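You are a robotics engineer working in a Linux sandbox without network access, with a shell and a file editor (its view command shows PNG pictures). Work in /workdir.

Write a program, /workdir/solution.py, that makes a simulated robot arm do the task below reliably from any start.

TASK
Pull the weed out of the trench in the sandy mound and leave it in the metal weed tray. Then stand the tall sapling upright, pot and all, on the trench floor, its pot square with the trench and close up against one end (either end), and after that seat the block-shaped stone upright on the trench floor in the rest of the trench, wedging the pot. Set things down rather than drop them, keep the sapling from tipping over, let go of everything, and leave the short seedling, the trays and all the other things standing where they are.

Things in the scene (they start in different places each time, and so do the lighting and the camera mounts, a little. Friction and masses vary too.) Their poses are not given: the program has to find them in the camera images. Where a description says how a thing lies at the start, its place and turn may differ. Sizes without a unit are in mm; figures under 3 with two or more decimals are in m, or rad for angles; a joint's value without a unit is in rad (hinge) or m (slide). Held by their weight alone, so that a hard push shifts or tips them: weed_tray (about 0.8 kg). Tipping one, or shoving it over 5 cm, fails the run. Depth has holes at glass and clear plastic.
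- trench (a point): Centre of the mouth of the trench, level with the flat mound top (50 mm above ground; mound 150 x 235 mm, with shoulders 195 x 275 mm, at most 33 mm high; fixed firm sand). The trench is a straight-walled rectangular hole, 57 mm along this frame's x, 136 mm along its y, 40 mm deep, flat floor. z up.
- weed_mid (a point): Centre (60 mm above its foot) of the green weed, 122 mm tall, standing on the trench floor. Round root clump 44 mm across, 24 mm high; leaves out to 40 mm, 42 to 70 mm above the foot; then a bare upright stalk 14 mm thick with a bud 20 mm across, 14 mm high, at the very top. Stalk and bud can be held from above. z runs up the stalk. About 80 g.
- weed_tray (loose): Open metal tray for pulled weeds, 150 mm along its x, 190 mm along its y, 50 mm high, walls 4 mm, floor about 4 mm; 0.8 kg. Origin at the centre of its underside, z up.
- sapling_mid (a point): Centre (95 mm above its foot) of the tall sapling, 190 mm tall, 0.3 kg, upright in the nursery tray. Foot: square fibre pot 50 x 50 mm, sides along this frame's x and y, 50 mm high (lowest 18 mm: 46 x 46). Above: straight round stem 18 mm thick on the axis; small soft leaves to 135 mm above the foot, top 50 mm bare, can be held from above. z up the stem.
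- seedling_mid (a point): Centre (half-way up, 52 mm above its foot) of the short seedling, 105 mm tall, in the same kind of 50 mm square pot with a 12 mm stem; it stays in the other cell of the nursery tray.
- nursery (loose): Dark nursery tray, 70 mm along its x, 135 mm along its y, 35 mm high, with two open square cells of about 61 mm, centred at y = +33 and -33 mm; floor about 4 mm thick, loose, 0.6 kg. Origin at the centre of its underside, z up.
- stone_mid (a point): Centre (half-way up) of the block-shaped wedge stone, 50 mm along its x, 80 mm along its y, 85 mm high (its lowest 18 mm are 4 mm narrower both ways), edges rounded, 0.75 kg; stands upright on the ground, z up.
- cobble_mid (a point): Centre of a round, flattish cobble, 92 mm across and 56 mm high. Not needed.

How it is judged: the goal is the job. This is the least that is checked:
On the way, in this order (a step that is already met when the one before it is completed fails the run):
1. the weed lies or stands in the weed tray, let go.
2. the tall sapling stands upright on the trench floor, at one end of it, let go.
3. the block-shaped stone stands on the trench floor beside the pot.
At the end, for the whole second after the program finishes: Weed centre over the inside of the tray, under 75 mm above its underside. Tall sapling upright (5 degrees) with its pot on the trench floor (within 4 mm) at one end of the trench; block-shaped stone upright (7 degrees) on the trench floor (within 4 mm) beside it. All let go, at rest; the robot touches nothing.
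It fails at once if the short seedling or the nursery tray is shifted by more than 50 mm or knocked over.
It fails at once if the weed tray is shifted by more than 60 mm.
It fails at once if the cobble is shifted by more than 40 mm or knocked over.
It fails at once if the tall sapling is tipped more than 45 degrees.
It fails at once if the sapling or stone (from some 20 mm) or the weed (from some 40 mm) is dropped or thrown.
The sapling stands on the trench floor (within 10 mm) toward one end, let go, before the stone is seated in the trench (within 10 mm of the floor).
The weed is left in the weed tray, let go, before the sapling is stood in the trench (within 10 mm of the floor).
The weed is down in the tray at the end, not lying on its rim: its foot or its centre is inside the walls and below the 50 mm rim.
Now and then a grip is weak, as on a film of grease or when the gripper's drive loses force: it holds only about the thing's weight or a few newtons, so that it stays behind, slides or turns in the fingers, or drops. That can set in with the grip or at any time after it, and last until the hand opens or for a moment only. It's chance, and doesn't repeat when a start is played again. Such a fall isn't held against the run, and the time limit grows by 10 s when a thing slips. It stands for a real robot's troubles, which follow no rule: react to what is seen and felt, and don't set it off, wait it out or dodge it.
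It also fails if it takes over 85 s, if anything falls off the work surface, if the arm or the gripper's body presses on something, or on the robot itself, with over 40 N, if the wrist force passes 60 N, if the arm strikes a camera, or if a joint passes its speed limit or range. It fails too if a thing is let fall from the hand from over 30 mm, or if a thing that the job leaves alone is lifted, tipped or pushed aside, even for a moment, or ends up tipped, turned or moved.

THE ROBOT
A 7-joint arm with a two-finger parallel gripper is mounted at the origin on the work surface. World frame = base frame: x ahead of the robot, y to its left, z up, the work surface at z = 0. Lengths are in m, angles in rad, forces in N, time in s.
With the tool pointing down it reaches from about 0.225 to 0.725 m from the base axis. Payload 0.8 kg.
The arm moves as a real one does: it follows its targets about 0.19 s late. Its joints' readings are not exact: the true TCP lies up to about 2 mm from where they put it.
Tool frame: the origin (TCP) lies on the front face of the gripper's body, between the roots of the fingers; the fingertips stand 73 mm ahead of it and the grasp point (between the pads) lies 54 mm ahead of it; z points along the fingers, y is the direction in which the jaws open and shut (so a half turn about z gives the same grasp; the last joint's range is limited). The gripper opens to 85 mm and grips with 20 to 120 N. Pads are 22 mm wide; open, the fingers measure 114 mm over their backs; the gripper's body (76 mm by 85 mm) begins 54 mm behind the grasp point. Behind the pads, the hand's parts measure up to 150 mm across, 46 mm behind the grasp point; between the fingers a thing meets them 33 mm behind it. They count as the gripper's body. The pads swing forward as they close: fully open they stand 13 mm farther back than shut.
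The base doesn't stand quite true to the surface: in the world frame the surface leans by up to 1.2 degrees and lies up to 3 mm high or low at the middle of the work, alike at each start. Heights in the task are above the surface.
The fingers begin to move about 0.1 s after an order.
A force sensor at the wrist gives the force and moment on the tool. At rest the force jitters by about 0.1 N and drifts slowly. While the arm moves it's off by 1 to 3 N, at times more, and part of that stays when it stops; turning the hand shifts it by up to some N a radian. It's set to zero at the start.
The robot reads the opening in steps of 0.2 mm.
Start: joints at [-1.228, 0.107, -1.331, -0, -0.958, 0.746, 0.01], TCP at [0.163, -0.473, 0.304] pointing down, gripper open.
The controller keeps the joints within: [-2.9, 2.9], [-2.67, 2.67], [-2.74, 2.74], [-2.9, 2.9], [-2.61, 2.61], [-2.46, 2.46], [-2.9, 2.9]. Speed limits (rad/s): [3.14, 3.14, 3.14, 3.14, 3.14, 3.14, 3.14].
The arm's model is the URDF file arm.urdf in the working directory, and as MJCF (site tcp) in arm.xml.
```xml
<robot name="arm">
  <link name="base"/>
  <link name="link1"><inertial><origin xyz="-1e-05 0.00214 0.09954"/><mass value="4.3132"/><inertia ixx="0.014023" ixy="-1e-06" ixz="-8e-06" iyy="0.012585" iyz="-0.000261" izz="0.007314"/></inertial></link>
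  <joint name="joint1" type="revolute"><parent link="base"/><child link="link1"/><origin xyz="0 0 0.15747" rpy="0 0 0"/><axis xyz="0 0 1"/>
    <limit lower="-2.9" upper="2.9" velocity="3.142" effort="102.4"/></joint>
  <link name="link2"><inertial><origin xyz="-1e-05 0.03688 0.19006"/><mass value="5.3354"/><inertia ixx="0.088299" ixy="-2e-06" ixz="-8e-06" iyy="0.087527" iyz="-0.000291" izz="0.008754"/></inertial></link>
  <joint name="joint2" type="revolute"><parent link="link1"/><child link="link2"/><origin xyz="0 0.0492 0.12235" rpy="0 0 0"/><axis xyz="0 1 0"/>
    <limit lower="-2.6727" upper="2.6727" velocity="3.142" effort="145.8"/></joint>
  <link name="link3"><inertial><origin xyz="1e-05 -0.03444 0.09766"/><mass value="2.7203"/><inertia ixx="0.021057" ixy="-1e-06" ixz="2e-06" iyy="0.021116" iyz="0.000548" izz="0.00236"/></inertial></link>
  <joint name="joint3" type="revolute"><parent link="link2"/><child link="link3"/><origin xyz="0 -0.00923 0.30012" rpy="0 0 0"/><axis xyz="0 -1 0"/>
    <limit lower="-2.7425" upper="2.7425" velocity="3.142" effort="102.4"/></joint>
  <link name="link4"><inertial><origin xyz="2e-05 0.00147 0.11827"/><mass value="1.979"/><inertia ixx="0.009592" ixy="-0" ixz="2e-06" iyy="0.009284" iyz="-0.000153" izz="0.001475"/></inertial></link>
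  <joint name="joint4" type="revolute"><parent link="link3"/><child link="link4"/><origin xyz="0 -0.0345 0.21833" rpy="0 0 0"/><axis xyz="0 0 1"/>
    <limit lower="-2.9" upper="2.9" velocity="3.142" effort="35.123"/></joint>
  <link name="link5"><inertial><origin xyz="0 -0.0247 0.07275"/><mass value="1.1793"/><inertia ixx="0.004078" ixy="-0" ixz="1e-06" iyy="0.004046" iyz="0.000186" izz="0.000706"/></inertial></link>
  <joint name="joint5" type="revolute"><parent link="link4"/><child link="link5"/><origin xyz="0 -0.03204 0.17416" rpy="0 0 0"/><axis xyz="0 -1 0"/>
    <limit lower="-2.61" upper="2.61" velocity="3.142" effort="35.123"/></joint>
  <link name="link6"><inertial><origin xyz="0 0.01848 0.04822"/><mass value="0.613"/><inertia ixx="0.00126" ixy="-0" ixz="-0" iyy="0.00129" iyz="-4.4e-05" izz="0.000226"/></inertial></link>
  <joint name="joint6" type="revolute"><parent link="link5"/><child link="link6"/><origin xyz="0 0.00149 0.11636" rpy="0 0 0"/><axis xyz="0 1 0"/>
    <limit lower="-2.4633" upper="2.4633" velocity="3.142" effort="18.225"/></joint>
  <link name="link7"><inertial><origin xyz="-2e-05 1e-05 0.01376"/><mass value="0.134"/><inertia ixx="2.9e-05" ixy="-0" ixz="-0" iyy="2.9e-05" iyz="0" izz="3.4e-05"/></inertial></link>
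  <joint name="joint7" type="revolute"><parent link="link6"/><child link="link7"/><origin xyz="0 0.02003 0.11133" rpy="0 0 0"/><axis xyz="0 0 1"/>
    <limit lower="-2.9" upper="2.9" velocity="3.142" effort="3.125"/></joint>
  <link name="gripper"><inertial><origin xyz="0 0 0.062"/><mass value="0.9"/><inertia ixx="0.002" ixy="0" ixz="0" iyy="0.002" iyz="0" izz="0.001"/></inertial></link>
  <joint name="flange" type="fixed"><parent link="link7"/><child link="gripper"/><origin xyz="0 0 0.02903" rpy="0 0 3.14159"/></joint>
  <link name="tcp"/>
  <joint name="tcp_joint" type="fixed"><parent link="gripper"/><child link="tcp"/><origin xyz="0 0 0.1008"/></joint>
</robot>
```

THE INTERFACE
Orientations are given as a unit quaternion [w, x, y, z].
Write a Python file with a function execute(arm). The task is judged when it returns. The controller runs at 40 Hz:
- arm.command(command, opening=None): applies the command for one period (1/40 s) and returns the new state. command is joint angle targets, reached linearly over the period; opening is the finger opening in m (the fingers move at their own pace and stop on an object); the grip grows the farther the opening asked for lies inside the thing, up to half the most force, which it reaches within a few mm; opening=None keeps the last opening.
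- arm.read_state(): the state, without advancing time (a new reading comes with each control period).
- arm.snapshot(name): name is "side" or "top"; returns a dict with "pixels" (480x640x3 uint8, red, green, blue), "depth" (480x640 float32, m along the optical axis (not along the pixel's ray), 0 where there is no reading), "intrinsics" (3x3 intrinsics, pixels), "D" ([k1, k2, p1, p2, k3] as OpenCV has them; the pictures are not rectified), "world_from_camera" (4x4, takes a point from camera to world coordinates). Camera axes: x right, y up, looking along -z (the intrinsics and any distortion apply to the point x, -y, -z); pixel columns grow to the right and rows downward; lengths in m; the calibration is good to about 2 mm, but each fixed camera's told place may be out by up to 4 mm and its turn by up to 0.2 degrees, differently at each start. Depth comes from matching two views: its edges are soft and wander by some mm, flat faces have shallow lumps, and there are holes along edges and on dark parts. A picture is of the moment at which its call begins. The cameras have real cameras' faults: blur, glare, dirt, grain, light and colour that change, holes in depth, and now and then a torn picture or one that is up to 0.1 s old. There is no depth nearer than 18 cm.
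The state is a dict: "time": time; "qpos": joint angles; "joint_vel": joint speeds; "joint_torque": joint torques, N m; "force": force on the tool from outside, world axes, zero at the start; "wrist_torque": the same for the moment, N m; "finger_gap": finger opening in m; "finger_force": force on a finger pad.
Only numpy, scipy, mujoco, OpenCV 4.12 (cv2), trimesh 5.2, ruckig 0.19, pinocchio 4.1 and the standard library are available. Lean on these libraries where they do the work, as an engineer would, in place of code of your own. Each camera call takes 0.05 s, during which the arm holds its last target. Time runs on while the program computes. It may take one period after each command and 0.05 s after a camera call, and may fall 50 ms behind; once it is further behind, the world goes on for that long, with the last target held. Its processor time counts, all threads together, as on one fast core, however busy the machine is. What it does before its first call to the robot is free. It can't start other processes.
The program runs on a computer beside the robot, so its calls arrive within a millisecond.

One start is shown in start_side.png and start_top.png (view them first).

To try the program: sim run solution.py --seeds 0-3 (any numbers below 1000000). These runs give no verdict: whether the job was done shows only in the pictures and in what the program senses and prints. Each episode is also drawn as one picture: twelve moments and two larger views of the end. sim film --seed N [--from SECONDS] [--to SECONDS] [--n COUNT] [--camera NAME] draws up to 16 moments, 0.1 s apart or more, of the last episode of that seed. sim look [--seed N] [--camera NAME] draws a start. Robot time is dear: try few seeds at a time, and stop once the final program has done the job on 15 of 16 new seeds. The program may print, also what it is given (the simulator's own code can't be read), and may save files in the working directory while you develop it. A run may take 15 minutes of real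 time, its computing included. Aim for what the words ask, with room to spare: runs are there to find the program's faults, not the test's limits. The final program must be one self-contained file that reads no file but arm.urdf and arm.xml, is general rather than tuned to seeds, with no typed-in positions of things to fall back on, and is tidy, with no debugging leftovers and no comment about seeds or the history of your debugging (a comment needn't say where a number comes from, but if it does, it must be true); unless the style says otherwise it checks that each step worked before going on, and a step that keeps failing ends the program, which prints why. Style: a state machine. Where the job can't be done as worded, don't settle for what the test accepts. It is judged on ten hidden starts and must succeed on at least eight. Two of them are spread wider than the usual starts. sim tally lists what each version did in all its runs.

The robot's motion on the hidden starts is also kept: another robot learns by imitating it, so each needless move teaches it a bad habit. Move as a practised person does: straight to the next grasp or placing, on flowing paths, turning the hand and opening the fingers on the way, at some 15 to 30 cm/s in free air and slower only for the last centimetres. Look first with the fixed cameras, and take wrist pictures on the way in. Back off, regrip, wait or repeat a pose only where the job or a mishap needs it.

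View /workdir/start_side.png

View /workdir/start_top.png

```bash
cd /workdir; ls -la; cat arm.xml; sim --help; nproc; which python python3; python3 -V
```

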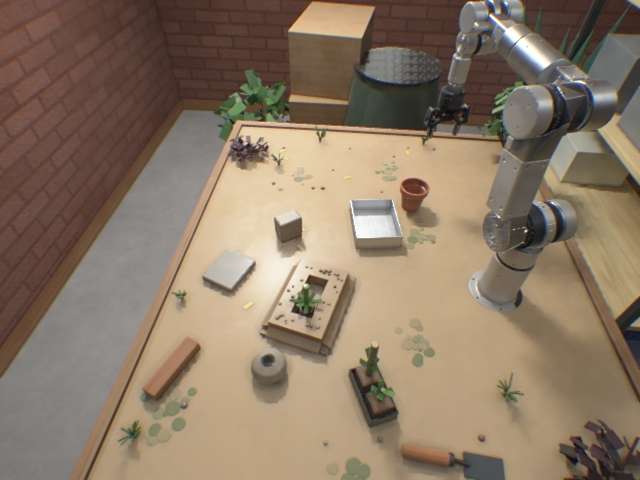

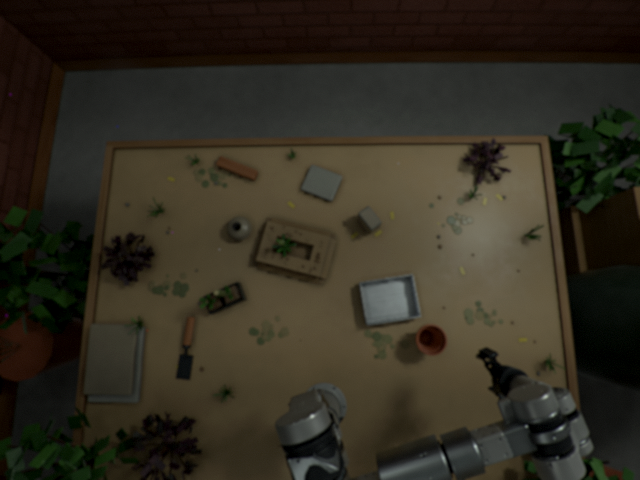

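```text
total 780
drwxr-xr-x  3 agent agent   4096 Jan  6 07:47 .
drwxr-xr-x 23 root  root    4096 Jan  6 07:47 ..
-rw-r--r--  1 agent agent   3471 Jan  1  1970 arm.urdf
-rw-r--r--  1 agent agent   2409 Jan  1  1970 arm.xml
drwxr-xr-x  2 agent agent   4096 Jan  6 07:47 pics
-rw-r--r--  1 agent agent 400852 Jan  1  1970 start_side.png
-rw-r--r--  1 agent agent 374483 Jan  1  1970 start_top.png
<mujoco model="arm">
  <compiler angle="radian" eulerseq="XYZ"/>
  <worldbody>
    <body name="link1" pos="0 0 0.15747" euler="0 0 0">
      <joint name="joint1" axis="0 0 1" range="-2.9 2.9" armature="1.29"/>
      <inertial pos="-1e-05 0.00214 0.09954" mass="4.3132" fullinertia="0.014023 0.012585 0.007314 -1e-06 -8e-06 -0.000261"/>
      <body name="link2" pos="0 0.0492 0.12235" euler="0 0 0">
        <joint name="joint2" axis="0 1 0" range="-2.6727 2.6727" armature="2.12"/>
        <inertial pos="-1e-05 0.03688 0.19006" mass="5.3354" fullinertia="0.088299 0.087527 0.008754 -2e-06 -8e-06 -0.000291"/>
        <body name="link3" pos="0 -0.00923 0.30012" euler="0 0 0">
          <joint name="joint3" axis="0 -1 0" range="-2.7425 2.7425" armature="1.12"/>
          <inertial pos="1e-05 -0.03444 0.09766" mass="2.7203" fullinertia="0.021057 0.021116 0.00236 -1e-06 2e-06 0.000548"/>
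          <body name="link4" pos="0 -0.0345 0.21833" euler="0 0 0">
            <joint name="joint4" axis="0 0 1" range="-2.9 2.9" armature="0.22"/>
            <inertial pos="2e-05 0.00147 0.11827" mass="1.979" fullinertia="0.009592 0.009284 0.001475 -0 2e-06 -0.000153"/>
            <body name="link5" pos="0 -0.03204 0.17416" euler="0 0 0">
              <joint name="joint5" axis="0 -1 0" range="-2.61 2.61" armature="0.219"/>
              <inertial pos="0 -0.0247 0.07275" mass="1.1793" fullinertia="0.004078 0.004046 0.000706 -0 1e-06 0.000186"/>
              <body name="link6" pos="0 0.00149 0.11636" euler="0 0 0">
                <joint name="joint6" axis="0 1 0" range="-2.4633 2.4633" armature="0.113"/>
                <inertial pos="0 0.01848 0.04822" mass="0.613" fullinertia="0.00126 0.00129 0.000226 -0 -0 -4.4e-05"/>
                <body name="link7" pos="0 0.02003 0.11133" euler="0 0 0">
                  <joint name="joint7" axis="0 0 1" range="-2.9 2.9" armature="0.00792"/>
                  <inertial pos="-2e-05 1e-05 0.01376" mass="0.134" fullinertia="2.9e-05 2.9e-05 3.4e-05 -0 -0 0"/>
                  <body name="gripper" pos="0 0 0.02903" euler="0 0 3.14159">
                    <inertial pos="0 0 0.062" mass="0.9" diaginertia="0.002 0.002 0.001"/>
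                    <site name="tcp" pos="0 0 0.1008"/>
                  </body>
                </body>
              </body>
            </body>
          </body>
        </body>
      </body>
    </body>
  </worldbody>
</mujoco>usage: sim [-h] {run,look,film,tally} ...

positional arguments:
  {run,look,film,tally}

options:
  -h, --help            show this help message and exit
4
/bin/python
/bin/python3
Python 3.13.15
```

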